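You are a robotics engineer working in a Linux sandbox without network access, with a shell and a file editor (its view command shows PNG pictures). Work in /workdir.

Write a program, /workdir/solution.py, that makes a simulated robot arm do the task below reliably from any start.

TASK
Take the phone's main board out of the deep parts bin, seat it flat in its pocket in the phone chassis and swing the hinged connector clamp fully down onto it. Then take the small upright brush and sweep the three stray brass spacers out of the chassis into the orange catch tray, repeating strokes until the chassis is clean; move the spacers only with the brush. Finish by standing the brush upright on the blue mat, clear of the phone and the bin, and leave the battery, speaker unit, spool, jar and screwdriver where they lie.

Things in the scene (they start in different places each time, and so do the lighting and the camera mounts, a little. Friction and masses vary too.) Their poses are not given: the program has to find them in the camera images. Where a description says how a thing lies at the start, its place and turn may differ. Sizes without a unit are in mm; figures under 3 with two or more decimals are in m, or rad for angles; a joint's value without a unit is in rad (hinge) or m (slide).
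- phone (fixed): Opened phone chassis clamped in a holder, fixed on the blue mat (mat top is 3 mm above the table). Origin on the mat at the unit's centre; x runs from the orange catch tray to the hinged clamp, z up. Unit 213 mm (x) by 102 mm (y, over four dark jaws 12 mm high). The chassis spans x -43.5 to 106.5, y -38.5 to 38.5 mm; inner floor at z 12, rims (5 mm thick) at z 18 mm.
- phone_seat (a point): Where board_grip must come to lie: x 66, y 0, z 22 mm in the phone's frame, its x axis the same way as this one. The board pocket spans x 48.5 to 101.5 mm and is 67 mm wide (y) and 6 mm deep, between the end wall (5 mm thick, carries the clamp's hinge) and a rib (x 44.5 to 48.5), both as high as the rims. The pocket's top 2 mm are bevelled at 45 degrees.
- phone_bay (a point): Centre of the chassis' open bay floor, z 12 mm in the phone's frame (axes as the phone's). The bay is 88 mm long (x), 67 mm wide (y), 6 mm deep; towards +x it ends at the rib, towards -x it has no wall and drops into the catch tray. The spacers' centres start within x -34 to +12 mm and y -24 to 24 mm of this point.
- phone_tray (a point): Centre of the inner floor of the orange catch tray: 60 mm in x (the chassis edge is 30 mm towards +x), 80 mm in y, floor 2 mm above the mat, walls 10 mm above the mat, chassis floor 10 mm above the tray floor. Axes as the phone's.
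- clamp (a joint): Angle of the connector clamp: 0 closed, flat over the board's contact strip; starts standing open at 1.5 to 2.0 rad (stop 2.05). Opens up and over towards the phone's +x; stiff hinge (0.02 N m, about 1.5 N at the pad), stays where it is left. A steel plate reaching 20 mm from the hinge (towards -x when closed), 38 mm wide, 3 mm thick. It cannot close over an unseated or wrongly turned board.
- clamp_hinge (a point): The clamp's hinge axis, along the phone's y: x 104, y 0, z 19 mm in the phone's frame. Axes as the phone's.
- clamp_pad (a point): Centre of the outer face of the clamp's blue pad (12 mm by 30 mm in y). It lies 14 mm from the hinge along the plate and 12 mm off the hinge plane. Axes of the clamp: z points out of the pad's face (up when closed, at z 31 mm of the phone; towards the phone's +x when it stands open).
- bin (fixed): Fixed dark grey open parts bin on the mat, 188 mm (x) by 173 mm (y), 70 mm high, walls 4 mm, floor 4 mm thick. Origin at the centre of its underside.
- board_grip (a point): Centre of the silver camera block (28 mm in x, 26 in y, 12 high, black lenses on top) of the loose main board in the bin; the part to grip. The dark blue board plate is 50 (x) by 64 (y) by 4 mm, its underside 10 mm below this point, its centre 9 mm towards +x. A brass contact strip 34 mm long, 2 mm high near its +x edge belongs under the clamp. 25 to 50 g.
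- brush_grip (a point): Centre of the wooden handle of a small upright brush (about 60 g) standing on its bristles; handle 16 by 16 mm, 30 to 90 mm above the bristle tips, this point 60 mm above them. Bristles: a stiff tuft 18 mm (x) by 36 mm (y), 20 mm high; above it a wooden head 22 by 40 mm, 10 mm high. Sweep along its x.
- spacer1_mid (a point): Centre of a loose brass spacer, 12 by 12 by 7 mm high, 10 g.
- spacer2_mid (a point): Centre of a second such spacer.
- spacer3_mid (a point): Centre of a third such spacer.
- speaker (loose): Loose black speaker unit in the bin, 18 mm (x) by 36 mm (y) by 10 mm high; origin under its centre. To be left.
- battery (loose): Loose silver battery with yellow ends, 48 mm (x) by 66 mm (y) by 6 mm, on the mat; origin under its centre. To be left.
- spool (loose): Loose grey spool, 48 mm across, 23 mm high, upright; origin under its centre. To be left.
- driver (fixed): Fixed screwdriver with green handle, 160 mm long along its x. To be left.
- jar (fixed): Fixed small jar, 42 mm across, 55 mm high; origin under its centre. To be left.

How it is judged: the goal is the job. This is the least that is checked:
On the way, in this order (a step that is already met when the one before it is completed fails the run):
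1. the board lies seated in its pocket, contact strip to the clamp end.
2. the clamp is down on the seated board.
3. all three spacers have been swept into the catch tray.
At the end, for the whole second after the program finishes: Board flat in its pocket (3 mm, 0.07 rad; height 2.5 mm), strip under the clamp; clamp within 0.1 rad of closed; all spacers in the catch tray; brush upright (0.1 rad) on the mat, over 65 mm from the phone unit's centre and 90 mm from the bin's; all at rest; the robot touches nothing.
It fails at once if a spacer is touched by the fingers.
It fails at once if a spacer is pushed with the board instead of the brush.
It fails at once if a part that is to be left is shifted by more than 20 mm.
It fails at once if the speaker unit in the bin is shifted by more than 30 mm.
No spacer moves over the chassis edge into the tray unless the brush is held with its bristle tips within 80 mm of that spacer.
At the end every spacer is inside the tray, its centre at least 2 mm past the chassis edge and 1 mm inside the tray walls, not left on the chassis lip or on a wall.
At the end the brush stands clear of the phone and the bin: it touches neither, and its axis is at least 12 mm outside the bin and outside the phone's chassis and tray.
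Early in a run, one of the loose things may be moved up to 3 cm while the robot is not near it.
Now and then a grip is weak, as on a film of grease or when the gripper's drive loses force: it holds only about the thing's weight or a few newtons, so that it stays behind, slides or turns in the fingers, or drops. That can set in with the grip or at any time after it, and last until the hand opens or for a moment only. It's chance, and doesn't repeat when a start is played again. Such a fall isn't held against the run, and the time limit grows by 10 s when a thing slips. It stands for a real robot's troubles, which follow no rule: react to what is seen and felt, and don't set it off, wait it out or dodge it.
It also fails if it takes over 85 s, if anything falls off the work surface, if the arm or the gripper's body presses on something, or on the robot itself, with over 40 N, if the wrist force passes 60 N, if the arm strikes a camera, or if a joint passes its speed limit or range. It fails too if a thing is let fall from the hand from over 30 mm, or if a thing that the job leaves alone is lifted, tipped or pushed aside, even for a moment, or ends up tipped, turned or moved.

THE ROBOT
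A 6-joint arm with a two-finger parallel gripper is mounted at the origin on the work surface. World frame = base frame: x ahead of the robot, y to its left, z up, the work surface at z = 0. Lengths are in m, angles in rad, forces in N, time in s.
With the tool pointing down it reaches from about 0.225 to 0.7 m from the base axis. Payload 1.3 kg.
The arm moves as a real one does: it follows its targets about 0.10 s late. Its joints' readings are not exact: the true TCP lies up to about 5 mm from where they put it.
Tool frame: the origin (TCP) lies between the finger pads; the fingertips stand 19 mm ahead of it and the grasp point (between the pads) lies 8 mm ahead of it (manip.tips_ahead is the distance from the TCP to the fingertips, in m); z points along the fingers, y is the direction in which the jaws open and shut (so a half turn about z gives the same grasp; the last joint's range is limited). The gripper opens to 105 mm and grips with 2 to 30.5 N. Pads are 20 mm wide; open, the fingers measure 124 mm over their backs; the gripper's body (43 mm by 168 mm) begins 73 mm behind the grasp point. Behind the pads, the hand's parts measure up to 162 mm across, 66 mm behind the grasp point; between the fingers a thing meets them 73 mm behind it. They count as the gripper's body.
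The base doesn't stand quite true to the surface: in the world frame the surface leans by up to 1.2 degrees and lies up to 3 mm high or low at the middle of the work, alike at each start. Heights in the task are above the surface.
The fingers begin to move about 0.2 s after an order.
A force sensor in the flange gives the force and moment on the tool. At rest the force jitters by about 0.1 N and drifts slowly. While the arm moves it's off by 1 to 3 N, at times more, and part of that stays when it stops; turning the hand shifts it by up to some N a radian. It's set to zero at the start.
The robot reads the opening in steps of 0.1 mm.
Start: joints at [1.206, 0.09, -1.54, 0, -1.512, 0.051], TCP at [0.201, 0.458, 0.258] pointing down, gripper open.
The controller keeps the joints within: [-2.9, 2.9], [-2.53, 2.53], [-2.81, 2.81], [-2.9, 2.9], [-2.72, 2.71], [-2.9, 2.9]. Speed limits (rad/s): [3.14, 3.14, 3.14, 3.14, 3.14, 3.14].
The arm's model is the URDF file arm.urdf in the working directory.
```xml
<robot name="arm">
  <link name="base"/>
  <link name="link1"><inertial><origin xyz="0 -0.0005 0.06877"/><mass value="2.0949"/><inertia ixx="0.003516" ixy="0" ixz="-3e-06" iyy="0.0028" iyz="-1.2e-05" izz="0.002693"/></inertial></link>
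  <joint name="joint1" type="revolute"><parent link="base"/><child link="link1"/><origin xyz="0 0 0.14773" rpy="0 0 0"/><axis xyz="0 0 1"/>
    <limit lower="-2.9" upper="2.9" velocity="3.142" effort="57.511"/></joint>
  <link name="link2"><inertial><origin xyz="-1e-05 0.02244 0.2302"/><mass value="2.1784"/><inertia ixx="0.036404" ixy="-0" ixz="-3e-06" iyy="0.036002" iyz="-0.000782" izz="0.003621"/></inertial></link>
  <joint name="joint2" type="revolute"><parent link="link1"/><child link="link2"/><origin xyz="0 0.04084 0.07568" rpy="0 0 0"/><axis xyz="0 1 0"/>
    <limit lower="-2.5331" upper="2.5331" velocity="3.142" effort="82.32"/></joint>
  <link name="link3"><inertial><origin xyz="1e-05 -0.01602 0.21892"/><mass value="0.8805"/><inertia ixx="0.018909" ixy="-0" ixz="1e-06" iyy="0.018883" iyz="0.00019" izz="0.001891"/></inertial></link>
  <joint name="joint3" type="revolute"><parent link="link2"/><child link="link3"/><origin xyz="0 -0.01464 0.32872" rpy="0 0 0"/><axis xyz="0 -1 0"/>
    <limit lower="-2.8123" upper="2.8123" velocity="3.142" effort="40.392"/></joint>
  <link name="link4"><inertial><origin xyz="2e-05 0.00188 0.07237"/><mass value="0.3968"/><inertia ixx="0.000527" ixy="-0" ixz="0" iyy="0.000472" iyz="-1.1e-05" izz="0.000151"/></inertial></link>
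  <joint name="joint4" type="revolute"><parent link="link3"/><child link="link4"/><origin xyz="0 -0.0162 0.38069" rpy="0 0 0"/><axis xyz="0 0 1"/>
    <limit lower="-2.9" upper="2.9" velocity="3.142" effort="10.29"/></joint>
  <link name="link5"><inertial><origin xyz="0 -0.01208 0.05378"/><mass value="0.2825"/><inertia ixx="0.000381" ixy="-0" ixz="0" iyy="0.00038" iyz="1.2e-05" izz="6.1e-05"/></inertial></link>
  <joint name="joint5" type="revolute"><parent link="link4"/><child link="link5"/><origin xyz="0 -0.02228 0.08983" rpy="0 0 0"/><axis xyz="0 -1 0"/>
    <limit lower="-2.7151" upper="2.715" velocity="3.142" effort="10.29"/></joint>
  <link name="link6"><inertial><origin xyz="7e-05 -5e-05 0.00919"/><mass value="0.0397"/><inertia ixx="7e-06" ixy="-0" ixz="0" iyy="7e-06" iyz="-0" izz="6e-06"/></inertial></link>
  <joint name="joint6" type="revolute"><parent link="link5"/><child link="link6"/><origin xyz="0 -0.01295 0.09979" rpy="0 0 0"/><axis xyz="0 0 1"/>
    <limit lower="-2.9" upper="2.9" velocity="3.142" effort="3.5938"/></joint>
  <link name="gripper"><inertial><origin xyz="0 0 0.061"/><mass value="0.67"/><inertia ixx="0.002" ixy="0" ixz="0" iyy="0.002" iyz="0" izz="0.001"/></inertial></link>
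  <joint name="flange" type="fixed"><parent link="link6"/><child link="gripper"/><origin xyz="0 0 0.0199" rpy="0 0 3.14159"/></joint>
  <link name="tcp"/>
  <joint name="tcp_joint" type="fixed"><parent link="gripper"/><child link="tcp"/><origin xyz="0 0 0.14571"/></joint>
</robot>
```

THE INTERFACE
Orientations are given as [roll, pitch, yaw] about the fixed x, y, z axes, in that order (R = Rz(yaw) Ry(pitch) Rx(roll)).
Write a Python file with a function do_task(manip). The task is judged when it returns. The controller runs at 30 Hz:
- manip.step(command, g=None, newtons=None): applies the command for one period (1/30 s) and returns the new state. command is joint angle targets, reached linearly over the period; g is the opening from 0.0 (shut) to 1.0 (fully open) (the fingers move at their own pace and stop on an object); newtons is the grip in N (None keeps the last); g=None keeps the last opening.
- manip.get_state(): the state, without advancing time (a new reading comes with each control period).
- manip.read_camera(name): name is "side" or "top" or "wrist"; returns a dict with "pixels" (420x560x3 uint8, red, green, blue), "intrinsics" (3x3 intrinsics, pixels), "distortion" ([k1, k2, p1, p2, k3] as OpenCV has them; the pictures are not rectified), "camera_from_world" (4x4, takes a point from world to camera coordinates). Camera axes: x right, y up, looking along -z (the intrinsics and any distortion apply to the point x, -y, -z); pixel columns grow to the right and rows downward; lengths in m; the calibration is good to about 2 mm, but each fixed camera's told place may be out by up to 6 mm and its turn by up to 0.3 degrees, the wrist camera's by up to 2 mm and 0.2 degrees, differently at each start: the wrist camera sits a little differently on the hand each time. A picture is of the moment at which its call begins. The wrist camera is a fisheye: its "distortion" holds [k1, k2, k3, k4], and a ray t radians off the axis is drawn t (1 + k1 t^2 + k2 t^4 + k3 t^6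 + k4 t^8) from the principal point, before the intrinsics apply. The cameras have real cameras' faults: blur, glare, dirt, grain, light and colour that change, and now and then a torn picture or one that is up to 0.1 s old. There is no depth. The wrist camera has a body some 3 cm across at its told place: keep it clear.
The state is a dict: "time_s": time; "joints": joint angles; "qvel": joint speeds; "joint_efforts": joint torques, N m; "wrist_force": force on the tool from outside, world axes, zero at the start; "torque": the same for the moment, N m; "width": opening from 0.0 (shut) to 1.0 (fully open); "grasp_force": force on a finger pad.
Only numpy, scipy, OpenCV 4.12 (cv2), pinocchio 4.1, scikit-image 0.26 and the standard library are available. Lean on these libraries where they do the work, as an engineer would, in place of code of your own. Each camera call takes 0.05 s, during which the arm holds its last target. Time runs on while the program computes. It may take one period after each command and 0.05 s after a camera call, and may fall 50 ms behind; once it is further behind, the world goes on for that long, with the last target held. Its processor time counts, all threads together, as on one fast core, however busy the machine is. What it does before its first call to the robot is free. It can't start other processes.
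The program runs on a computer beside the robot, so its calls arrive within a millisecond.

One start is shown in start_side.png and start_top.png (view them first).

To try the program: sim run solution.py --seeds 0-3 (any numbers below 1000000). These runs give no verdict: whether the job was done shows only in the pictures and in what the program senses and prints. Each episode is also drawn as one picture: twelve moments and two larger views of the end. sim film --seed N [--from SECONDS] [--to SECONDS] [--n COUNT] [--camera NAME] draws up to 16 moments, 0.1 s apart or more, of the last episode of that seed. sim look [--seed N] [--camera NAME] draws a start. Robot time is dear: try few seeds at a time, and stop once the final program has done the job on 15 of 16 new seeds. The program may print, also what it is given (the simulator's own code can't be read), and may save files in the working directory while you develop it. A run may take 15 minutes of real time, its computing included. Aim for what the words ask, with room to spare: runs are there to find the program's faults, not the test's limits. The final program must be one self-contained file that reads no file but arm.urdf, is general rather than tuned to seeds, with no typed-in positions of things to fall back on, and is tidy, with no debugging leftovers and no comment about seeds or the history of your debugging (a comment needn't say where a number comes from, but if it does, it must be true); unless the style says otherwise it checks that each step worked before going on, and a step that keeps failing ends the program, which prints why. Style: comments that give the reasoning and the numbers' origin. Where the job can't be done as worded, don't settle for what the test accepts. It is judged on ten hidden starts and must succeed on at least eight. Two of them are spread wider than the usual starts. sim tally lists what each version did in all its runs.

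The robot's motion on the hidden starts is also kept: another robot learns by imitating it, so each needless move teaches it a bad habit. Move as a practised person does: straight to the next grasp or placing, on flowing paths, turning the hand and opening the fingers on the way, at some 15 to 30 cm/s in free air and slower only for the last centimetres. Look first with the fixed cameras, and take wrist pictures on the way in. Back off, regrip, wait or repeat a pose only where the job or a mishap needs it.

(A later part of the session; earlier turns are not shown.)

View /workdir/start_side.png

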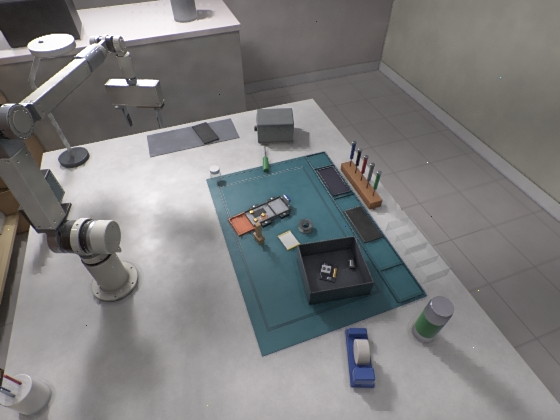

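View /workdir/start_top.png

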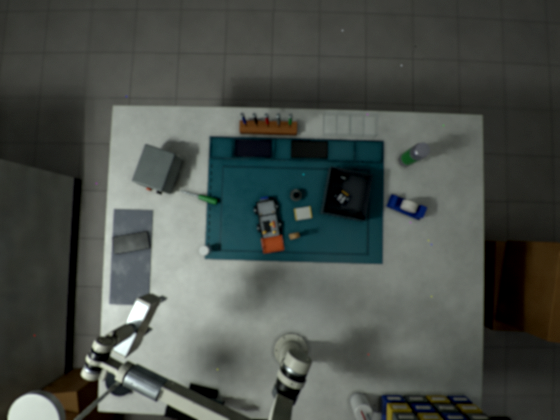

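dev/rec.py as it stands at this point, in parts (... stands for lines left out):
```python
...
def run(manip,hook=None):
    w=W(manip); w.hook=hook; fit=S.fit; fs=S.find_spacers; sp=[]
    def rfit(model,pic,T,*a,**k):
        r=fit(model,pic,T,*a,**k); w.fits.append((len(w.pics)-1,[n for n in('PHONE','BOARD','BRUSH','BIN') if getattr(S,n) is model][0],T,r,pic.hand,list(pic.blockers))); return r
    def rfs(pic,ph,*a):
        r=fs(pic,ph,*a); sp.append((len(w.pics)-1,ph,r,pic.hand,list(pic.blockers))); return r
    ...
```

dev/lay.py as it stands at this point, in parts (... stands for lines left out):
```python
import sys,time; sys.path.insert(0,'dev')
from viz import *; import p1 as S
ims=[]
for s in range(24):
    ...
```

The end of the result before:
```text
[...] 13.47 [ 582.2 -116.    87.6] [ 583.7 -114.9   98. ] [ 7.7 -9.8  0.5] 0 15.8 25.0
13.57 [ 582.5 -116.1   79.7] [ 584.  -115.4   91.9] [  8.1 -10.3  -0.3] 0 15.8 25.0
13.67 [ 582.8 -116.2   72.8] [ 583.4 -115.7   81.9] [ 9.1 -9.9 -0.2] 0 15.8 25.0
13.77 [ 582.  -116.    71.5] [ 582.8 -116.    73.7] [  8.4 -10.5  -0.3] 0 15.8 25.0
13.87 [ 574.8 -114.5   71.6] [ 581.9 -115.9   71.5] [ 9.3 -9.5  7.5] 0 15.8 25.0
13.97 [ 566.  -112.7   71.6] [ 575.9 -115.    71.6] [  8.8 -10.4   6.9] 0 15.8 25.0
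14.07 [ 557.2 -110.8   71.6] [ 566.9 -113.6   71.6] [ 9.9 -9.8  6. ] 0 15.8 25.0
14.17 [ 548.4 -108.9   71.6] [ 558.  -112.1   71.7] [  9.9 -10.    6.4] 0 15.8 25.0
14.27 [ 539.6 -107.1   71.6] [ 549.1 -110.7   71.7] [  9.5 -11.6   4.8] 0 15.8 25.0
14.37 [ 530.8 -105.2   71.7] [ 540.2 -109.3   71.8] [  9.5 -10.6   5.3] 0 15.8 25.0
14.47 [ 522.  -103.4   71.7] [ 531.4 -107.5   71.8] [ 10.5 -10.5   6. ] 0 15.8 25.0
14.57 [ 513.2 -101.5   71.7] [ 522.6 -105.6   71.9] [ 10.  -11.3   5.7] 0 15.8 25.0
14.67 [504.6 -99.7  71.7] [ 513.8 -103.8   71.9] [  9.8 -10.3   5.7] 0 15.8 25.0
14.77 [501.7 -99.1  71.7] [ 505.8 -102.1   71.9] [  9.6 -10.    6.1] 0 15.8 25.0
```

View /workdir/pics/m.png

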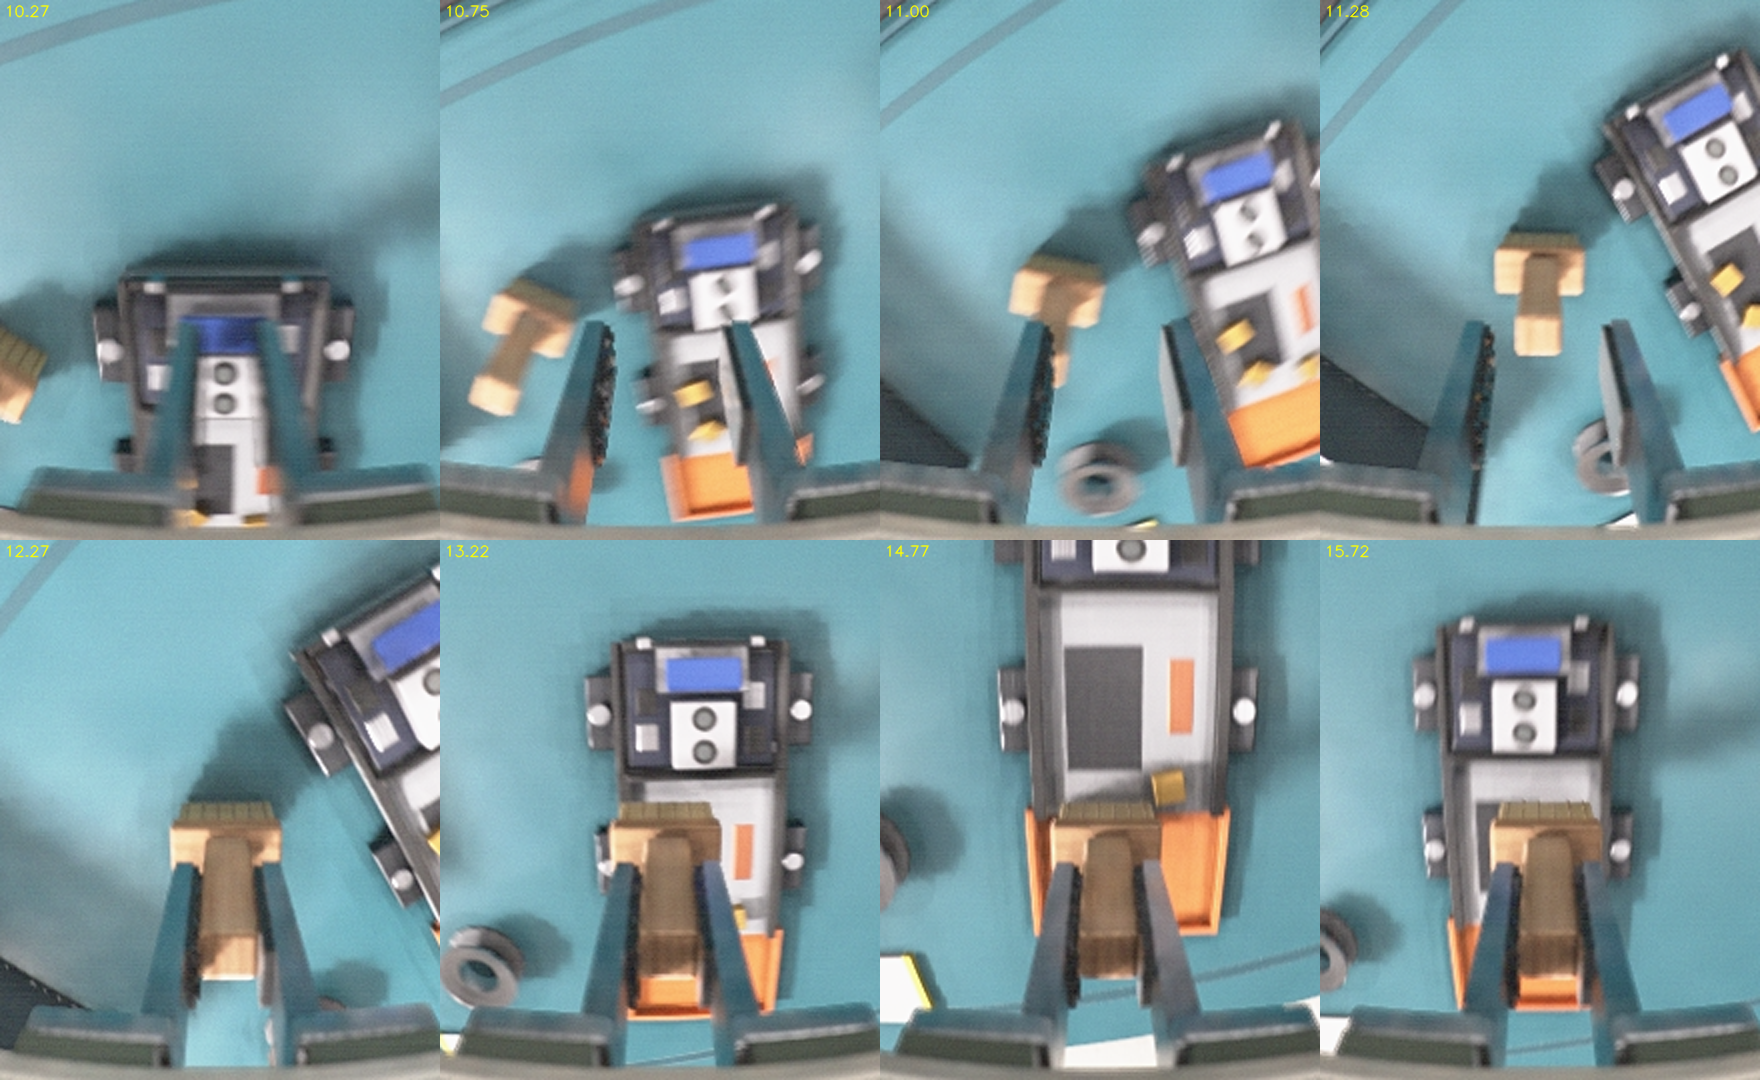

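```bash
cd /workdir; cat > dev/dbg.py <<'E'
import sys; sys.path.insert(0,'dev'); sys.path.insert(0,'.')
from viz import *; import solution as S
D=pickle.load(open(f'data/run_0.pkl','rb')); ims=[]; done=set()
for i,n,T0,(T,met),hand,bl in D['fits']:
    if n!='PHONE' or i in done: continue
    done.add(i); p=S.Picture(D['pics'][i][2]); p.hand=hand; p.blockers=bl
    r,sc=S.search(S.PHONE,[p],T0,30,S.turns(.08,.04),2); p.blockers=[]; r2,sc2=S.search(S.PHONE,[p],T0,30,S.turns(.08,.04),2); p.blockers=bl
    print(i,S.coords(S.inv(T)@r)[[0,1,5]],sc,S.coords(S.inv(T)@r2)[[0,1,5]],sc2)
    xs,ys=np.arange(150,-150,-.7),np.arange(90,-90,-.7); im=p.rectify(T,xs,ys,12); seen=p.sees(S.plane(T,xs,ys,12).reshape(-1,3)).reshape(len(xs),-1); im[~seen]*=(1,.5,1); ims.append(im.astype(np.uint8)[...,::-1])
tile(ims,5)
E
python3 dev/dbg.py
```

View /workdir/pics/m.png

```text
7 [28.712 -5.146 -0.01 ] 0.34424179792404175 [ 0.734 -2.86  -0.01 ] 0.5761455297470093
8 [30.978 -6.882 -0.077] 0.13753411173820496 [6.955 1.047 0.043] 0.6742445230484009
9 [ 4.072 -1.931  0.   ] 0.1105334535241127 [30.071  2.076  0.04 ] 0.4506266117095947
10 [ 3.956 -0.025  0.04 ] 0.12405218929052353 [29.956 -2.016 -0.04 ] 0.3447391092777252
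11 [-0.233 -2.383  0.005] 0.12786121666431427 [ 1.757 -0.372  0.005] 0.35043060779571533
16 [ 2.065 -1.736  0.03 ] 0.31765756011009216 [ 0.065 -1.715 -0.01 ] 0.599079430103302
17 [ 2.057 -0.364  0.003] 0.46497324109077454 [ 2.057 -0.364  0.003] 0.7013558745384216
18 [ 2.201  0.088 -0.036] 0.14809586107730865 [ 0.201  0.079 -0.036] 0.5235756635665894
19 [ 1.8   -0.074 -0.002] 0.4525958299636841 [ 1.8   -0.074 -0.002] 0.6708922386169434
```

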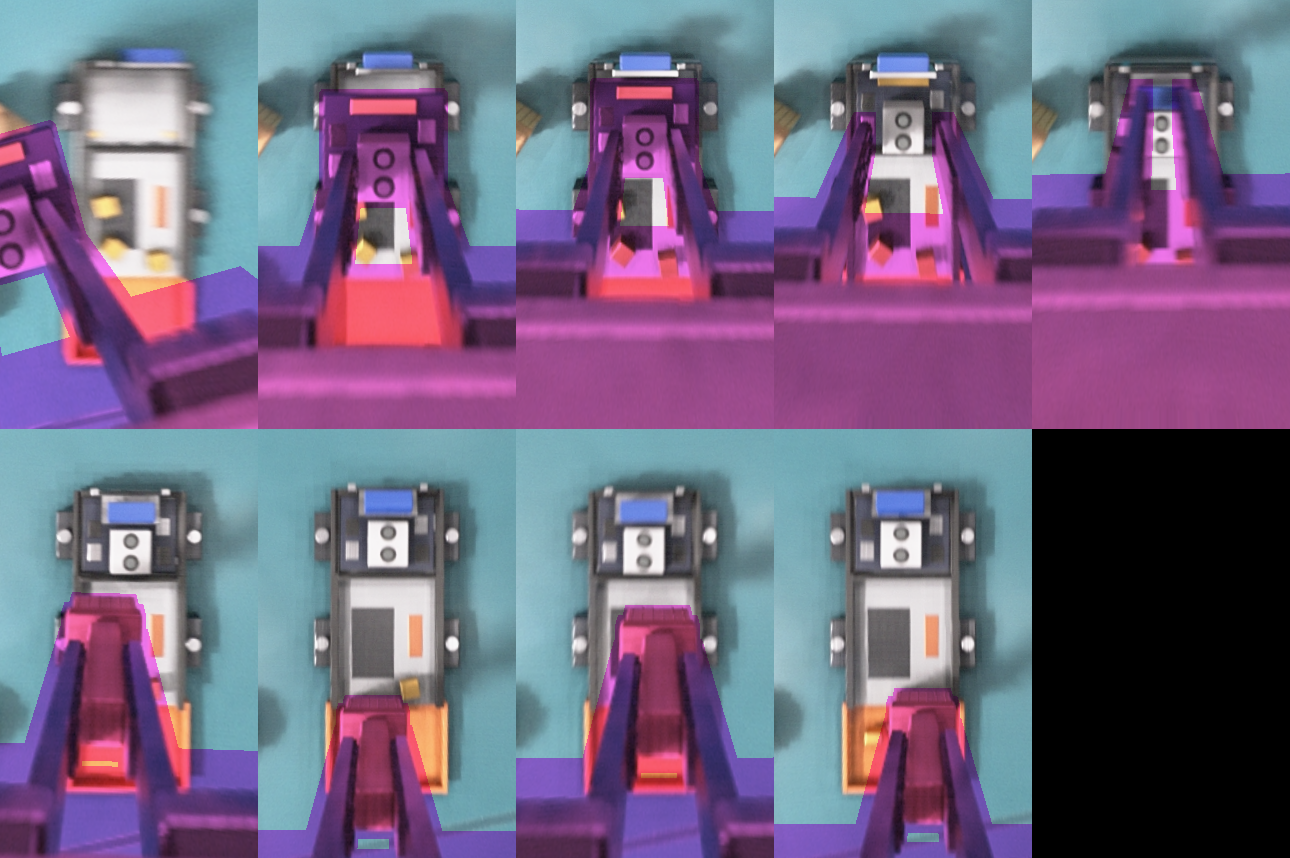

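```bash
cd /workdir; python3 - <<'E'
s=open('solution.py').read()
def rep(a,b,n=1):
    global s
    assert s.count(a)>=1,a
    s=s.replace(a,b)
def between(a,b,new):
    global s
    i=s.index(a); j=s.index(b,i) if b else len(s); s=s[:i]+new+s[j:]
rep("import pinocchio as pin\n","import pinocchio as pin\nfrom scipy import fft\n")
rep("def phone_model():","def phone_model(assembled):")
rep("        m.disc(57.5","XX") if False else None
rep("        m.disc(56.5, 25 * side, 12, 2.7, BRASS, WARM)\n","        if not assembled:\n            m.disc(56.5, 25 * side, 12, 2.7, BRASS, WARM)\n")
rep("""    m.solids.append(box(101, 124, -26, 26, 18, 41))  # wherever the open clamp may stand
""","""    if assembled:
        m.solid(box(50, 100, -32, 32, 12, 16), NAVY)
        m.solid(box(52, 80, -13, 13, 16, 28), SILVER)
    m.solids.append(OPEN_CLAMP)
""")
rep("""ORANGE, BRASS, WOOD, NAVY = (200, 105, 50), (190, 140, 60), (190, 145, 100), (55, 55, 80)
""","""ORANGE, BRASS, WOOD, NAVY = (200, 105, 50), (190, 140, 60), (190, 145, 100), (55, 55, 80)
OPEN_CLAMP = box(100, 124, -26, 26, 18, 41)         # wherever the open clamp may stand, in the phone's frame
""")
rep("WARM = np.array([1, -0.3, -0.7])\n","WARM = np.array([1, -0.3, -0.7])\nBLUE = np.array([-0.6, -0.4, 1])\n")
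rep("""PHONE, BOARD, BRUSH, BIN = phone_model(), board_model(), brush_model(), bin_model()
""",'''def pad_model():
    """The clamp's blue pad, shut, with the origin on the hinge."""
    m = Model(DARK, 12)
    m.solid(box(-20, -8, -15, 15, 3, 12), (70, 90, 200), BLUE)
    return m.finish()


PHONE, ASSEMBLED = phone_model(False), phone_model(True)
BOARD, BRUSH, BIN, PAD = board_model(), brush_model(), bin_model(), pad_model()
''')
between("    boxes = [box(-25","    return boxes","""    boxes = [box(-24, 24, -87, 87, 92, 130)]
    for side in (-1, 1):
        boxes.append(box(-12, 12, (half - 1.5) * side, (half + 11) * side, -2, 92))
        boxes.append(box(-15, 15, (half - 1.5) * side, (half + 35) * side, 76, 92))
""")
rep('"""The hand as it blocks the wrist camera, 3 mm oversize for the camera\'s mounting error."""','"""Body, fingers and their carriages as they block the wrist camera, a little oversize."""')
between("def search(","def find_edges",'''def correlate(image, seen, drawings):
    """Normalised correlation of each drawing with the image, over the pixels that are seen only."""
    size = [fft.next_fast_len(n, real=True) for n in seen.shape]
    valid = np.subtract(seen.shape, drawings.shape[-2:]) + 1

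    def forward(a):
        return fft.rfft2(a.astype(np.float32), size)

    def back(a):
        return fft.irfft2(a, size)[..., :valid[0], :valid[1]]

    image = (image - image.mean((1, 2), keepdims=True)) * seen
    mask, picture, window = forward(seen), forward(image), forward(np.ones(drawings.shape[-2:])).conj()
    count = np.maximum(back(mask * window), 1)
    total = back(picture * window)
    spread = back(forward((image ** 2).sum(0)) * window) - (total ** 2).sum(0) / count
    drawings = drawings - drawings.mean((2, 3), keepdims=True)
    drawn = forward(drawings).conj()
    if seen.all():
        drawn_total, drawn_spread = 0 * total[None], (drawings ** 2).sum((1, 2, 3))[:, None, None]
    else:
        drawn_total = back(mask * drawn)
        drawn_spread = back(mask * forward((drawings ** 2).sum(1)).conj()) - (drawn_total ** 2).sum(1) / count
    common = back((picture * drawn).sum(1)) - (total * drawn_total).sum(1) / count
    # A sliver of a drawing would match almost anything, so at least a third of its contrast counts as seen.
    drawn_spread = np.maximum(drawn_spread, (drawings ** 2).sum((1, 2, 3))[:, None, None] / 3)
    return common / np.sqrt(np.maximum(spread, 1) * drawn_spread)


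def search(model, pictures, around, reach, turns, pitch, rest=np.eye(4)):
    """Correlate a drawing of the model, lying as rest says, with the rectified pictures: at every place
    within reach of the pose around and at every turn about its z. Returns the best pose and its score."""
    steps = np.broadcast_to(np.ceil(np.divide(reach, pitch)).astype(int), 2)
    level = apply(rest, (0, 0, model.level))[2]
    scores = 0
    for picture in pictures:
        eye = apply(inv(around), picture.eye)

        def flatten(points):
            """Where points fall on the rectified plane, in its pixels."""
            return (eye + (points - eye) * ((level - eye[2]) / (points[:, 2:] - eye[2])))[:, :2] / pitch

        shapes = [[flatten(apply(T, p)) for p, _ in model.paint] for T in (pose(yaw=turn) @ rest for turn in turns)]
        extent = np.vstack([p for shape in shapes for p in shape])
        lo, hi = np.floor(extent.min(0)).astype(int) - 3, np.ceil(extent.max(0)).astype(int) + 4
        drawings = []
        for shape in shapes:
            drawing = np.full((*(hi - lo), 3), model.ground, np.uint8)
            for points, (_, colour) in zip(shape, model.paint):
                hull = cv2.convexHull(((points - lo)[:, ::-1] * 16).astype(np.int32))
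                cv2.fillConvexPoly(drawing, hull, colour, cv2.LINE_8, 4)
            drawings.append(features(cv2.GaussianBlur(drawing, (0, 0), 1.0)))
        xs, ys = (np.arange(lo[k] - steps[k], hi[k] + steps[k]) * pitch for k in (0, 1))
        seen = picture.sees(plane(around, xs[::3] + pitch, ys[::3] + pitch, level).reshape(-1, 3))
        seen = seen.reshape(len(xs[::3]), -1).repeat(3, 0).repeat(3, 1)[:len(xs), :len(ys)]
        match = correlate(features(picture.rectify(around, xs, ys, level)), seen, np.array(drawings))
        if len(pictures) > 1:                       # the two fixed cameras may disagree by some 10 mm
            match = np.array([0.8 * cv2.dilate(m, np.ones((3, 3))) + 0.2 * m for m in match])
        scores = scores + match / len(pictures)
    best = np.unravel_index(np.argmax(scores), scores.shape)
    peak = np.array(best, float)
    for axis, unit in enumerate(np.eye(3, dtype=int)):          # a parabola gives the peak between the steps
        if 0 < best[axis] < scores.shape[axis] - 1:
            before, after = scores[tuple(best - unit)], scores[tuple(best + unit)]
            peak[axis] += 0.5 * (after - before) / max(2 * scores[best] - before - after, 1e-6)
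    turn = np.interp(peak[0], np.arange(len(turns)), turns)
    return around @ pose(*(peak[1:] - steps) * pitch, yaw=turn) @ rest, float(scores[best])


''')
rep("    return (rgb @ np.stack([BRIGHT, 1.3 * WARM], 1)).astype(np.float32)","    return np.moveaxis(rgb @ np.stack([BRIGHT, 1.3 * WARM], 1), 2, 0).astype(np.float32)")
between("class Slip","class Move",'''class Mishap(Exception):
    """Something went wrong that another try can mend; the text says what."""


''')
between("class Arm:","    def forward",'''class Arm:
    """Streams hand poses to the robot, and watches the grip and the wrist force meanwhile."""

    def __init__(self, manip):
        self.manip = manip
        self.model = pin.buildModelFromUrdf(URDF)
        self.data = self.model.createData()
        self.tcp = self.model.getFrameId("tcp")
        self.state = manip.get_state()
        self.q = np.array(self.state["joints"])
        self.sent = [(self.state["time_s"], self.q)]
        self.trim, self.lagging = np.zeros(6), np.zeros(6)
        self.goal = coords(self.hand)
        self.moves = []
        self.clock = 0.0
        self.opening = 105.0
        self.held_width = None
        self.forces = [np.array(self.state["wrist_force"])]
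        self.hand_in_camera = Picture(manip.read_camera("wrist")).from_world @ self.hand

''')
between("    def step(self","    def go(self",'''    def step(self, advance=PERIOD):
        self.clock += advance
        self.moves = [move for move in self.moves if move.start + move.duration > self.clock]
        change = self.solve(pose(*self.target)) - self.q
        before, self.q = self.q, self.q + change / max(1, np.abs(change).max() / (2.5 * PERIOD))    # limit 3.14 rad/s
        self.state = self.manip.step(self.q + self.trim + 0.5 * self.lagging, self.opening / 105, GRIP_FORCE)
        # Friction holds a reversing joint back by up to 6 mrad, 3 mm at the hand. Feeding back how far
        # each joint trails its delayed target takes most of that out.
        now = self.state["time_s"]
        self.sent = self.sent[-12:] + [(now - PERIOD + 1e-4, before), (now, self.q)]
        times, angles = zip(*self.sent)
        due = [np.interp(now - LAG, times, column) for column in np.transpose(angles)]
        self.lagging = np.clip(due - np.array(self.state["joints"]), -0.006, 0.006)
        self.trim = np.clip(self.trim + PERIOD * (5 * self.lagging - self.trim), -0.006, 0.006)

        self.forces = self.forces[-24:] + [np.array(self.state["wrist_force"])]
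        if self.held_width and self.width < self.held_width - 5:
            self.held_width = None
            raise Mishap("it left the fingers")
        if self.moves and np.linalg.norm(self.forces[-1] - np.median(self.forces, axis=0)) > BUMP:
            self.stop()
            self.forces = self.forces[-1:]
            raise Mishap("the hand ran into something")

''')
between("    def stop(self","    def look(self",'''    def stop(self):
        """Drop the moves under way and stay where the hand is."""
        self.moves, self.goal = [], coords(self.hand)
        self.q = np.array(self.state["joints"])
        self.sent, self.lagging = [(self.state["time_s"], self.q)], np.zeros(6)

    def brake(self):
        """Drop the moves under way and let the lagging arm run out to its present target."""
        self.moves, self.goal = [], self.target

    def feel(self, newtons, left=0.0):
        """Like run(), but stops when something pushes up on the hand. Returns whether something did."""
        rest = np.median(self.forces, axis=0)[2]
        while self.time_left > left:
            self.step()
            if min(force[2] for force in self.forces[-2:]) - rest > newtons or self.forces[-1][2] - rest > newtons + 4:
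                self.stop()
                return True
        return False

''')
rep('''raises Slip if it isn't there."""''','''a Mishap if it isn't there."""''')
rep("            raise Slip\n        self.held_width = self.width",'            raise Mishap(f"the fingers closed to {self.width:.0f} mm, not {width} mm")\n        self.held_width = self.width')
rep("CORNER = 0.4 ","LAG = 0.09                                              # s by which the joints were seen to follow\nGRIP_FORCE, BUMP = 25, 15                               # N\nCORNER = 0.4 ")
between("# Hand poses in the frames",None,'''# Hand poses in the frames of the things gripped. On the board the fingertips stay 4.5 mm above the
# plate and hold the upper 7.5 mm of the block; on the brush the pads' middle is at brush_grip.
Part = collections.namedtuple("Part", "name model grip width opening")
THE_BOARD = Part("board", BOARD, pose(z=-1.5), 26, 44)
THE_BRUSH = Part("brush", BRUSH, pose(z=49), 16, 34)
SEAT, HINGE = pose(66, 0, 22), pose(104, 0, 19)
ABOVE_ALL = 90 + 18     # over the brush, the tallest thing on the mat

# How far a fit may stray from its starting pose (x, y, z, roll, pitch, yaw).
RESTING = (10, 10, 4, 0.003, 0.003, 0.2)
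TUMBLED = (10, 10, 10, 0.3, 0.3, 0.3)
GOOD_FIT = 0.55         # share of edges met: sharp pictures gave 0.6 to 1, wrong poses under 0.4
GOOD_MATCH = 0.5        # correlation


def height(T):
    return (inv(MAT) @ T)[2, 3]


def at_height(T, above_mat):
    return pose(z=above_mat - height(T)) @ T


def apart(A, B, points):
    """How far the two poses put any of the points from each other."""
    return np.linalg.norm(apply(A, points) - apply(B, points), axis=-1).max()


def measure(model, picture, guess, sigma=RESTING, reach=25):
    """The part's exact pose in a sharp wrist picture, or None."""
    T, met = fit(model, picture, guess, sigma)
    if met < GOOD_FIT + 0.1:
        rough, _ = search(model, [picture], guess, reach, turns(0.1, 0.05), 2)
        T, met = max((T, met), fit(model, picture, rough, sigma), key=lambda result: result[1])
    return T if met > GOOD_FIT else None


def plan_stroke(spacers):
    """Start (x, y in the phone's frame) of the stroke that takes most spacers squarely.

    The 36 mm tuft keeps 3 mm from the rims within 12.5 mm of the middle. A spacer up to 12 mm off the
    tuft's middle is pushed straight; one 16 to 26 mm off is only grazed, and may jam beside the rim."""
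    x, y = np.transpose(spacers)
    lanes = np.arange(-12.5, 13, 0.5)[:, None]
    off = np.abs(y - lanes)
    grazed = (off > 16) & (off < 26.5)
    narrow = lanes * np.sign(y - lanes) > -4
    merit = np.clip((16 - off) / 4, 0, 1) * (1 - (off / 40) ** 2) - grazed * np.where(narrow, 0.6, 0.15)
    best = np.argmax(merit.sum(1))
    # Half a spacer's diagonal, half the tuft and 6 mm to spare, but 3 mm short of the rib.
    return min(x[off[best] < 30].max() + 8.5 + 9 + 6, 44.5 - 9 - 3), lanes[best, 0]


class Job:
    def __init__(self, manip):
        self.manip = manip
        self.arm = Arm(manip)
        self.phone_model = PHONE
        self.in_hand = None         # pose of the held part in the hand's frame
        self.spacers = None         # last complete sighting, in the phone's frame
        self.stand = None           # where the brush is to stand in the end
        for _ in range(4):
            layout = find_layout(*(Picture(manip.read_camera(name)) for name in ("top", "side")))
            (self.phone, self.bin, self.board, self.brush), scores = zip(*layout)
            if (np.array(scores) > (0.55, 0.3, 0.5, 0.4)).all():
                return
        raise Failure(f"phone, bin, board and brush were not all found (scores {np.round(scores, 2)})")

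    def persist(self, action, mend, tries=4):
        """Do action, mending each mishap before the next try."""
        for attempt in range(1, tries + 1):
            try:
                if attempt > 1:
                    mend()
                return action()
            except Mishap as mishap:
                print(f"{action.__name__}, try {attempt}: {mishap}")
                self.arm.brake()
        raise Failure(f"{action.__name__} failed {tries} times")

    # --- looking

    def look(self, part=None):
        """A wrist picture that knows what the held part hides."""
        picture = self.arm.look()
        if part:
            self.check_hold(part, picture)
            picture.blockers.append((picture.hand @ self.in_hand, [b + [[-1.5], [1.5]] for b in part.model.solids]))
        return picture

    def check_hold(self, part, picture):
        """Measure the held part in the hand. It rides with the camera, so it is sharp even in flight."""
        expected = picture.hand @ self.in_hand
        sigma = (2, 2, 1.5, 0.01, 0.03, 0.03) if part is THE_BOARD else (0.3, 2, 0.2, 0.005, 0.003, 0.03)
        T, met = fit(part.model, picture, expected, sigma)
        print('held', coords(inv(picture.hand) @ T), round(met, 2))
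        if met > GOOD_FIT:
            self.in_hand = inv(picture.hand) @ T

    def glimpse_phone(self, picture):
        """Place the phone roughly in a picture taken in flight, and note the spacers if all three show.
        Blur or an old picture shifts both alike, so the spacers' places in the phone hold good."""
        T, score = search(self.phone_model, [picture], self.phone, 30, turns(0.08, 0.04), 2)
        print('glimpse phone', coords(inv(self.phone) @ T)[[0, 1, 5]], round(score, 2))
        if score < GOOD_MATCH:
            return None
        spacers, _ = find_spacers(picture, T)
        print('spacers', spacers, _)
        if len(spacers) == 3:
            self.spacers = spacers
        return T

    def measure_phone(self, part=None):
        """Take pictures until one gives the phone's exact pose; returns that picture."""
        for _ in range(5):
            picture = self.look(part)
            T = measure(self.phone_model, picture, self.phone)
            print('phone', None if T is None else (coords(T), round(height(T), 1)))
            if T is not None:
                self.phone = T
                return picture
        raise Failure("the wrist camera does not find the phone")

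    # --- moving and gripping

    def clear_height(self, start, end, radius, past_brush):
        """Height above the mat at which a thing of this radius passes over everything between two poses."""
        line = np.linspace(start[:3, 3], end[:3, 3], 40)
        if past_brush and flat_distance(self.brush, 11, 20, line).min() < radius + 40:   # it may be moved by 30 mm
            return 90 + 14
        if flat_distance(self.bin, 94, 86.5, line).min() < radius + 10:
            return 70 + 14
        return 31 + 10                              # the closed clamp is the tallest of the rest

    def rise(self, above_mat):
        """Go straight up, and return in time for the next move to round the corner."""
        if height(pose(*self.arm.goal)) < above_mat:
            self.arm.go(at_height(pose(*self.arm.goal), above_mat))
            self.arm.run(min(CORNER, self.arm.time_left / 2))

    def pick(self, part, T, cruise, upright=True):
        """Fly to a part at the height cruise, home in on it with the wrist camera, and grip it.
        Returns its pose before the grip."""
        arm = self.arm
        arm.opening = part.opening
        self.rise(cruise)
        arm.go(at_height(T @ part.grip, cruise))
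        arm.run(0.75)
        # It may have been moved, and a picture in flight may be old: go down once two sightings agree.
        sighted = None
        for attempt in range(8):
            seen, score = search(part.model, [arm.look()], T, 50, turns(0.75 if attempt < 3 else 1.65, 0.15), 2)
            print('glimpse', part.name, coords(seen)[[0, 1, 5]], round(score, 2))
            if score > GOOD_MATCH:
                if part is THE_BRUSH:
                    seen = self.facing_phone(seen)
                T, agreed = seen, sighted is not None and apart(seen, sighted, [(0, -20, 0), (0, 20, 0)]) < 6
                arm.go(at_height(T @ part.grip, cruise))
                if agreed:
                    break
                sighted = T
            arm.wait(0.13)
        else:
            raise Mishap(f"the wrist camera does not find the {part.name}")
        arm.run(0.3)
        arm.go(T @ part.grip, speed=200)
        for left in (0.45, 0.1):
            arm.run(left)
            seen = measure(part.model, arm.look(), T, RESTING if upright else TUMBLED)
            print('measure', part.name, None if seen is None else (coords(seen), round(height(seen), 1)))
            if seen is not None:
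                T = self.slid_to_height(seen, height(T)) if upright else seen
                arm.go(T @ part.grip)
        arm.run(0.2)                                # the fingers only start 0.2 s after the order
        arm.grip(part.width)
        self.in_hand = inv(arm.hand) @ T
        print('gripped', coords(self.in_hand), round(height(arm.hand), 1), arm.width, arm.state["grasp_force"])
        return T

    def slid_to_height(self, T, above_mat):
        """One picture gives the bearing of a small part much better than its distance: move T along
        the wrist camera's line of sight to its known height."""
        sight = T[:3, 3] - (self.arm.hand @ inv(self.arm.hand_in_camera))[:3, 3]
        return pose(*sight * (above_mat - height(T)) / sight[2]) @ T

    def facing_phone(self, brush):
        """The brush looks the same after a half turn: take the pose that needs less turning to the phone."""
        return brush @ pose(yaw=np.pi) if brush[:3, 0] @ self.phone[:3, 0] < 0 else brush

    def carry(self, T, speed=FREE_SPEED):
        """Start moving the held part to the pose T."""
        self.arm.go(T @ inv(self.in_hand), speed=speed)

    # --- the board

    def seat_board(self):
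        arm = self.arm
        self.board = self.pick(THE_BOARD, self.board, ABOVE_ALL + 7)
        self.carry_board()

    def carry_board(self):
        arm = self.arm

        def above_seat(up, back=2):
            # The open clamp can lean to within 1 mm of the board's way down, so that stays 2 mm back.
            return self.phone @ pose(-back, 0, up) @ SEAT

        cruise = self.clear_height(self.board, self.phone @ SEAT, 47, True) + 10
        self.carry(at_height(self.board, cruise))
        arm.run(CORNER + 0.1)
        self.look(THE_BOARD)
        self.carry(at_height(above_seat(0), cruise))
        arm.run(0.65)
        seen = self.glimpse_phone(self.look(THE_BOARD))
        if seen is not None and apart(seen, self.phone, SEAT[:3, 3]) < 18:
            self.phone = seen
            self.carry(at_height(above_seat(0), cruise))
        arm.run(0.3)
        self.carry(above_seat(34), 200)             # underside 7 mm above the open clamp's tip
        arm.run(0.15)
        self.measure_phone(THE_BOARD)
        self.carry(above_seat(34))
        arm.run(0.2)
        self.carry(above_seat(13), 60)
        arm.run(0.05)
        self.measure_phone(THE_BOARD)
        self.carry(above_seat(13, 0))
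        self.carry(above_seat(5, 0), 25)
        touched = arm.feel(4, 0.15)
        if not touched:
            self.carry(above_seat(-6, 0), TOUCH_SPEED)
            touched = arm.feel(2.5)
        print('touch', touched, coords(inv(self.phone @ SEAT) @ arm.hand @ self.in_hand))
        arm.release(THE_BOARD.opening - 4)
        arm.go(self.phone @ pose(70, 0, 52), speed=NEAR_SPEED)
        arm.run(0.15)
        picture = self.measure_phone()
        picture.blockers.append((self.phone, [OPEN_CLAMP]))
        T, met = fit(BOARD, picture, self.phone @ SEAT, (5, 5, 5, 0.1, 0.1, 0.1))
        print('seated', coords(inv(self.phone @ SEAT) @ T), met)
        self.phone_model = ASSEMBLED

    def find_board(self):
        raise Failure('lost board')

    # --- the clamp

    def close_clamp(self):
        arm = self.arm

        def on_pad(angle, radius, gap=0.0):
            """The shut fingers (20 mm across) with their edge on the pad's face, radius from the hinge."""
            x, _, z = apply(HINGE @ pose(pitch=angle), (-radius, 0, 12))
            return self.phone @ pose(x + 10 + gap, 0, z)

        arm.opening = 0.0
        start = on_pad(2.0, 14, 9)
        arm.go(at_height(start, height(self.phone) + 52))
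        arm.run(0.25)
        arm.go(start, speed=NEAR_SPEED)
        arm.run(0.12)
        swing = np.linspace(0, 1, 25)[1:]
        arm.go(*(on_pad(2.0 - 1.6 * s, 14 + s, 9 * max(1 - 5 * s, 0)) for s in swing), speed=55)
        arm.run(0.15)
        # The pad comes down at 45 degrees; pressed straight down, it would lock by friction.
        arm.go(self.phone @ pose(84 + 10, 0, 26), speed=1.5 * TOUCH_SPEED)
        touched = arm.feel(5)
        print('clamp', touched, coords(inv(self.phone) @ arm.hand), round(height(arm.hand), 1))
        arm.opening = THE_BRUSH.opening
        arm.go(at_height(pose(*arm.goal), ABOVE_ALL))
        arm.run(0.3)
        picture = self.measure_phone()
        T, met = fit(PAD, picture, self.phone @ HINGE, (0.1, 0.5, 0.1, 0.001, 0.5, 0.001))
        print('pad', coords(inv(self.phone @ HINGE) @ T), met)

    def back_off(self):
        self.rise(60)

    # --- the brush

    def sweep(self):
        arm = self.arm
        self.brush = self.pick(THE_BRUSH, at_height(self.facing_phone(self.brush), height(self.phone)), ABOVE_ALL)
        self.stand = self.brush

        def tips_at(x, y, z):
            return self.phone @ pose(x, y, z)

        cruise = self.clear_height(self.brush, self.phone, 23, False)
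        self.carry(at_height(self.brush, cruise))
        arm.run(0.25)
        self.glimpse_phone(self.look(THE_BRUSH))
        aim = plan_stroke(self.spacers) if self.spacers else (32.5, 12.5)
        self.carry(at_height(tips_at(*aim, 0), cruise))
        arm.run(0.6)
        self.glimpse_phone(self.look(THE_BRUSH))
        spacers = self.spacers or [(12, 20)]
        for _ in range(6):
            x, lane = plan_stroke(spacers)
            print('stroke', x, lane)
            self.carry(at_height(tips_at(x, lane, 0), height(pose(*arm.goal) @ self.in_hand)))
            arm.run(0.2)
            self.carry(tips_at(x, lane, 25), NEAR_SPEED)
            arm.run(0.05)
            self.measure_phone(THE_BRUSH)
            self.carry(tips_at(x, lane, 25))
            self.carry(tips_at(x, lane, 13.5), 45)
            touched = arm.feel(4, 0.08)
            self.carry(tips_at(-53, lane, 13.5), 100)
            arm.run(0.05)
            picture = self.measure_phone(THE_BRUSH)
            spacers, seen = find_spacers(picture, self.phone)
            print(touched, spacers, seen)
            if not spacers:
                break
            self.carry(tips_at(-53, lane, 27))
            arm.run(0.15)
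        self.park()

    def park(self):
        arm = self.arm
        here = pose(*arm.goal) @ self.in_hand
        cruise = self.clear_height(here, self.stand, 23, False)
        self.carry(at_height(here, cruise))
        arm.run(0.25)
        self.carry(at_height(self.stand, cruise))
        arm.run(0.25)
        self.carry(self.stand @ pose(z=3.5), NEAR_SPEED)
        arm.run(0.15)
        self.carry(self.stand @ pose(z=-6), TOUCH_SPEED)
        touched = arm.feel(2)
        print('park', touched, coords(inv(self.stand) @ arm.hand @ self.in_hand))
        arm.release(THE_BRUSH.opening)
        arm.go(at_height(pose(*arm.goal), ABOVE_ALL))
        arm.run()
        T, met = fit(BRUSH, arm.look(), self.stand, TUMBLED)
        print('stands', coords(inv(self.stand) @ T), met)


def do_task(manip):
    try:
        job = Job(manip)
        job.persist(job.seat_board, job.find_board)
        job.persist(job.close_clamp, job.back_off)
        job.persist(job.sweep, job.find_board)
    except Failure as reason:
        print("Stopped:", reason)
''')
rep("import itertools","import collections\nimport itertools")
open('solution.py','w').write(s)
E
sed -i "s/('PHONE','BOARD','BRUSH','BIN')/('PHONE','ASSEMBLED','PAD','BOARD','BRUSH','BIN')/" dev/rec.py
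sed -i "s/import p1 as S/sys.path.insert(0,'.'); import solution as S/" dev/lay.py
OMP_NUM_THREADS=1 python3 dev/lay.py; python3 dev/dbg.py
```

```text
0 0.06 [ 548.31 -117.85   -0.23] 0.91 | [632.44 179.33   0.12] 0.55 | [625.3  190.79   0.8 ] 0.68 | [630.48 -17.22  -0.75] 0.87 |
1 0.05 [571.73 118.9    0.19] 0.86 | [ 614.21 -230.02   -0.16] 0.54 | [ 580.03 -208.68   -0.34] 0.80 | [562.8   13.49   0.18] 0.65 |
2 0.05 [ 546.75 -163.12   -0.19] 0.91 | [641.01 162.22  -0.13] 0.58 | [616.93 171.68  -0.13] 0.86 | [478.17  62.06   0.41] 0.71 |
3 0.06 [553.71 158.55   0.02] 0.78 | [ 498.71 -112.      0.02] 0.42 | [ 448.77 -110.55   -0.17] 0.72 | [573.87  24.98   0.45] 0.70 |
4 0.05 [ 542.24 -190.93   -0.2 ] 0.92 | [520.79 144.6   -0.05] 0.49 | [493.67 168.93  -0.26] 0.70 | [602.66   1.22   0.72] 0.72 |
5 0.05 [548.59 183.    -0.1 ] 0.88 | [ 563.01 -243.94   -0.21] 0.58 | [ 558.95 -236.48   -0.21] 0.78 | [488.55  47.74   0.04] 0.74 |
6 0.05 [ 562.58 -103.83   -0.05] 0.93 | [513.19 174.53  -0.09] 0.57 | [468.91 173.04  -0.77] 0.84 | [603.4   21.95  -0.33] 0.84 |
7 0.05 [563.06 220.56  -0.13] 0.85 | [ 531.28 -225.28   -0.07] 0.58 | [ 496.5  -229.13   -0.41] 0.78 | [498.39 -82.94  -1.15] 0.75 |
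8 0.06 [ 582.95 -179.31    0.11] 0.91 | [613.37 114.44  -0.11] 0.61 | [581.85 121.87  -0.56] 0.77 | [425.15 -23.96  -0.81] 0.78 |
9 0.05 [489.59 219.26   0.11] 0.82 | [ 599.71 -129.42    0.2 ] 0.60 | [ 580.02 -120.65   -0.5 ] 0.78 | [489.9   65.71   0.07] 0.67 |
10 0.06 [ 522.71 -246.22   -0.17] 0.92 | [540.69 131.48   0.14] 0.56 | [523.25 135.13   0.28] 0.76 | [663.58  12.81   0.68] 0.75 |
11 0.06 [ 529.24 -279.82   -0.22] 0.90 | [492.16 149.02  -0.3 ] 0.45 | [461.01 155.22  -0.06] 0.83 | [584.53 -95.42  -0.94] 0.76 |
12 0.06 [518.75 249.93  -0.15] 0.91 | [ 529.31 -111.75    0.06] 0.66 | [ 521.87 -117.9    -0.45] 0.88 | [654.03  72.83   0.46] 0.72 |
13 0.06 [551.11 186.34  -0.12] 0.82 | [ 564.47 -152.01   -0.24] 0.63 | [ 559.47 -143.15   -0.82] 0.81 | [430.01 -24.44   0.69] 0.82 |
14 0.06 [564.68 131.43   0.14] 0.80 | [ 618.65 -188.79    0.11] 0.61 | [ 600.62 -167.84    0.33] 0.77 | [437.65  33.81   0.78] 0.60 |
15 0.06 [ 530.68 -251.69   -0.21] 0.91 | [535.63 109.22  -0.27] 0.57 | [529.78 125.09  -0.13] 0.78 | [498.18 -72.22  -1.13] 0.82 |
16 0.06 [508.81 215.58  -0.08] 0.91 | [ 617.94 -166.69    0.2 ] 0.57 | [ 604.78 -164.93   -0.29] 0.87 | [697.41   8.75   0.51] 0.57 |
17 0.06 [ 526.9  -158.78   -0.06] 0.92 | [508.77 197.63   0.09] 0.53 | [457.87 197.41  -0.44] 0.81 | [635.69  38.84   0.19] 0.85 |
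18 0.06 [542.69 242.26  -0.19] 0.85 | [ 514.07 -219.59   -0.13] 0.56 | [ 473.05 -225.29    0.48] 0.77 | [627.33  58.05   0.01] 0.48 |
19 0.06 [567.39 190.31  -0.21] 0.75 | [ 552.14 -185.74   -0.1 ] 0.70 | [ 538.1  -156.92   -0.15] 0.75 | [465.76  40.31  -0.86] 0.54 |
20 0.06 [512.87 140.11  -0.01] 0.78 | [ 511.52 -184.92    0.06] 0.57 | [ 470.7  -172.65   -0.2 ] 0.76 | [655.84  28.26  -0.57] 0.76 |
21 0.06 [ 525.53 -133.41   -0.21] 0.88 | [590.5  107.84  -0.27] 0.55 | [569.84 108.57   0.47] 0.83 | [456.32 -17.25   0.35] 0.69 |
22 0.06 [551.61 187.57   0.05] 0.86 | [ 547.78 -117.68    0.39] 0.71 | [ 515.48 -120.72    0.42] 0.83 | [692.63  68.38  -0.76] 0.89 |
23 0.06 [ 490.4  -217.27   -0.18] 0.92 | [480.46 205.83  -0.09] 0.39 | [447.46 220.19  -0.67] 0.77 | [580.84   2.9    0.46] 0.84 |
7 [ 1.709 -3.186 -0.008] 0.7200399041175842 [ 1.629 -3.737  0.001] 0.5762888789176941
8 [ 0.973  1.26  -0.031] 0.340675950050354 [7.685 1.704 0.029] 0.6742208003997803
9 [ 2.642 -0.287 -0.004] 0.25135454535484314 [30.071  1.404  0.041] 0.4505857825279236
10 [ 1.817 -0.02   0.02 ] 0.3449556529521942 [29.956 -1.089 -0.056] 0.34467998147010803
11 [ 0.253 -1.127  0.001] 0.3002068102359772 [ 1.926 -0.344 -0.002] 0.3505473732948303
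16 [ 1.698 -1.685  0.016] 0.6332831978797913 [ 0.88  -1.175 -0.002] 0.5991610884666443
17 [ 1.319 -0.344 -0.001] 0.7736294269561768 [ 2.168 -0.278 -0.002] 0.7013400197029114
18 [ 1.464 -0.76  -0.018] 0.5116348266601562 [ 1.136 -0.67  -0.021] 0.5236021280288696
19 [ 0.903 -0.694  0.001] 0.7534269094467163 [ 1.879 -0.478 -0.006] 0.6709070801734924
```

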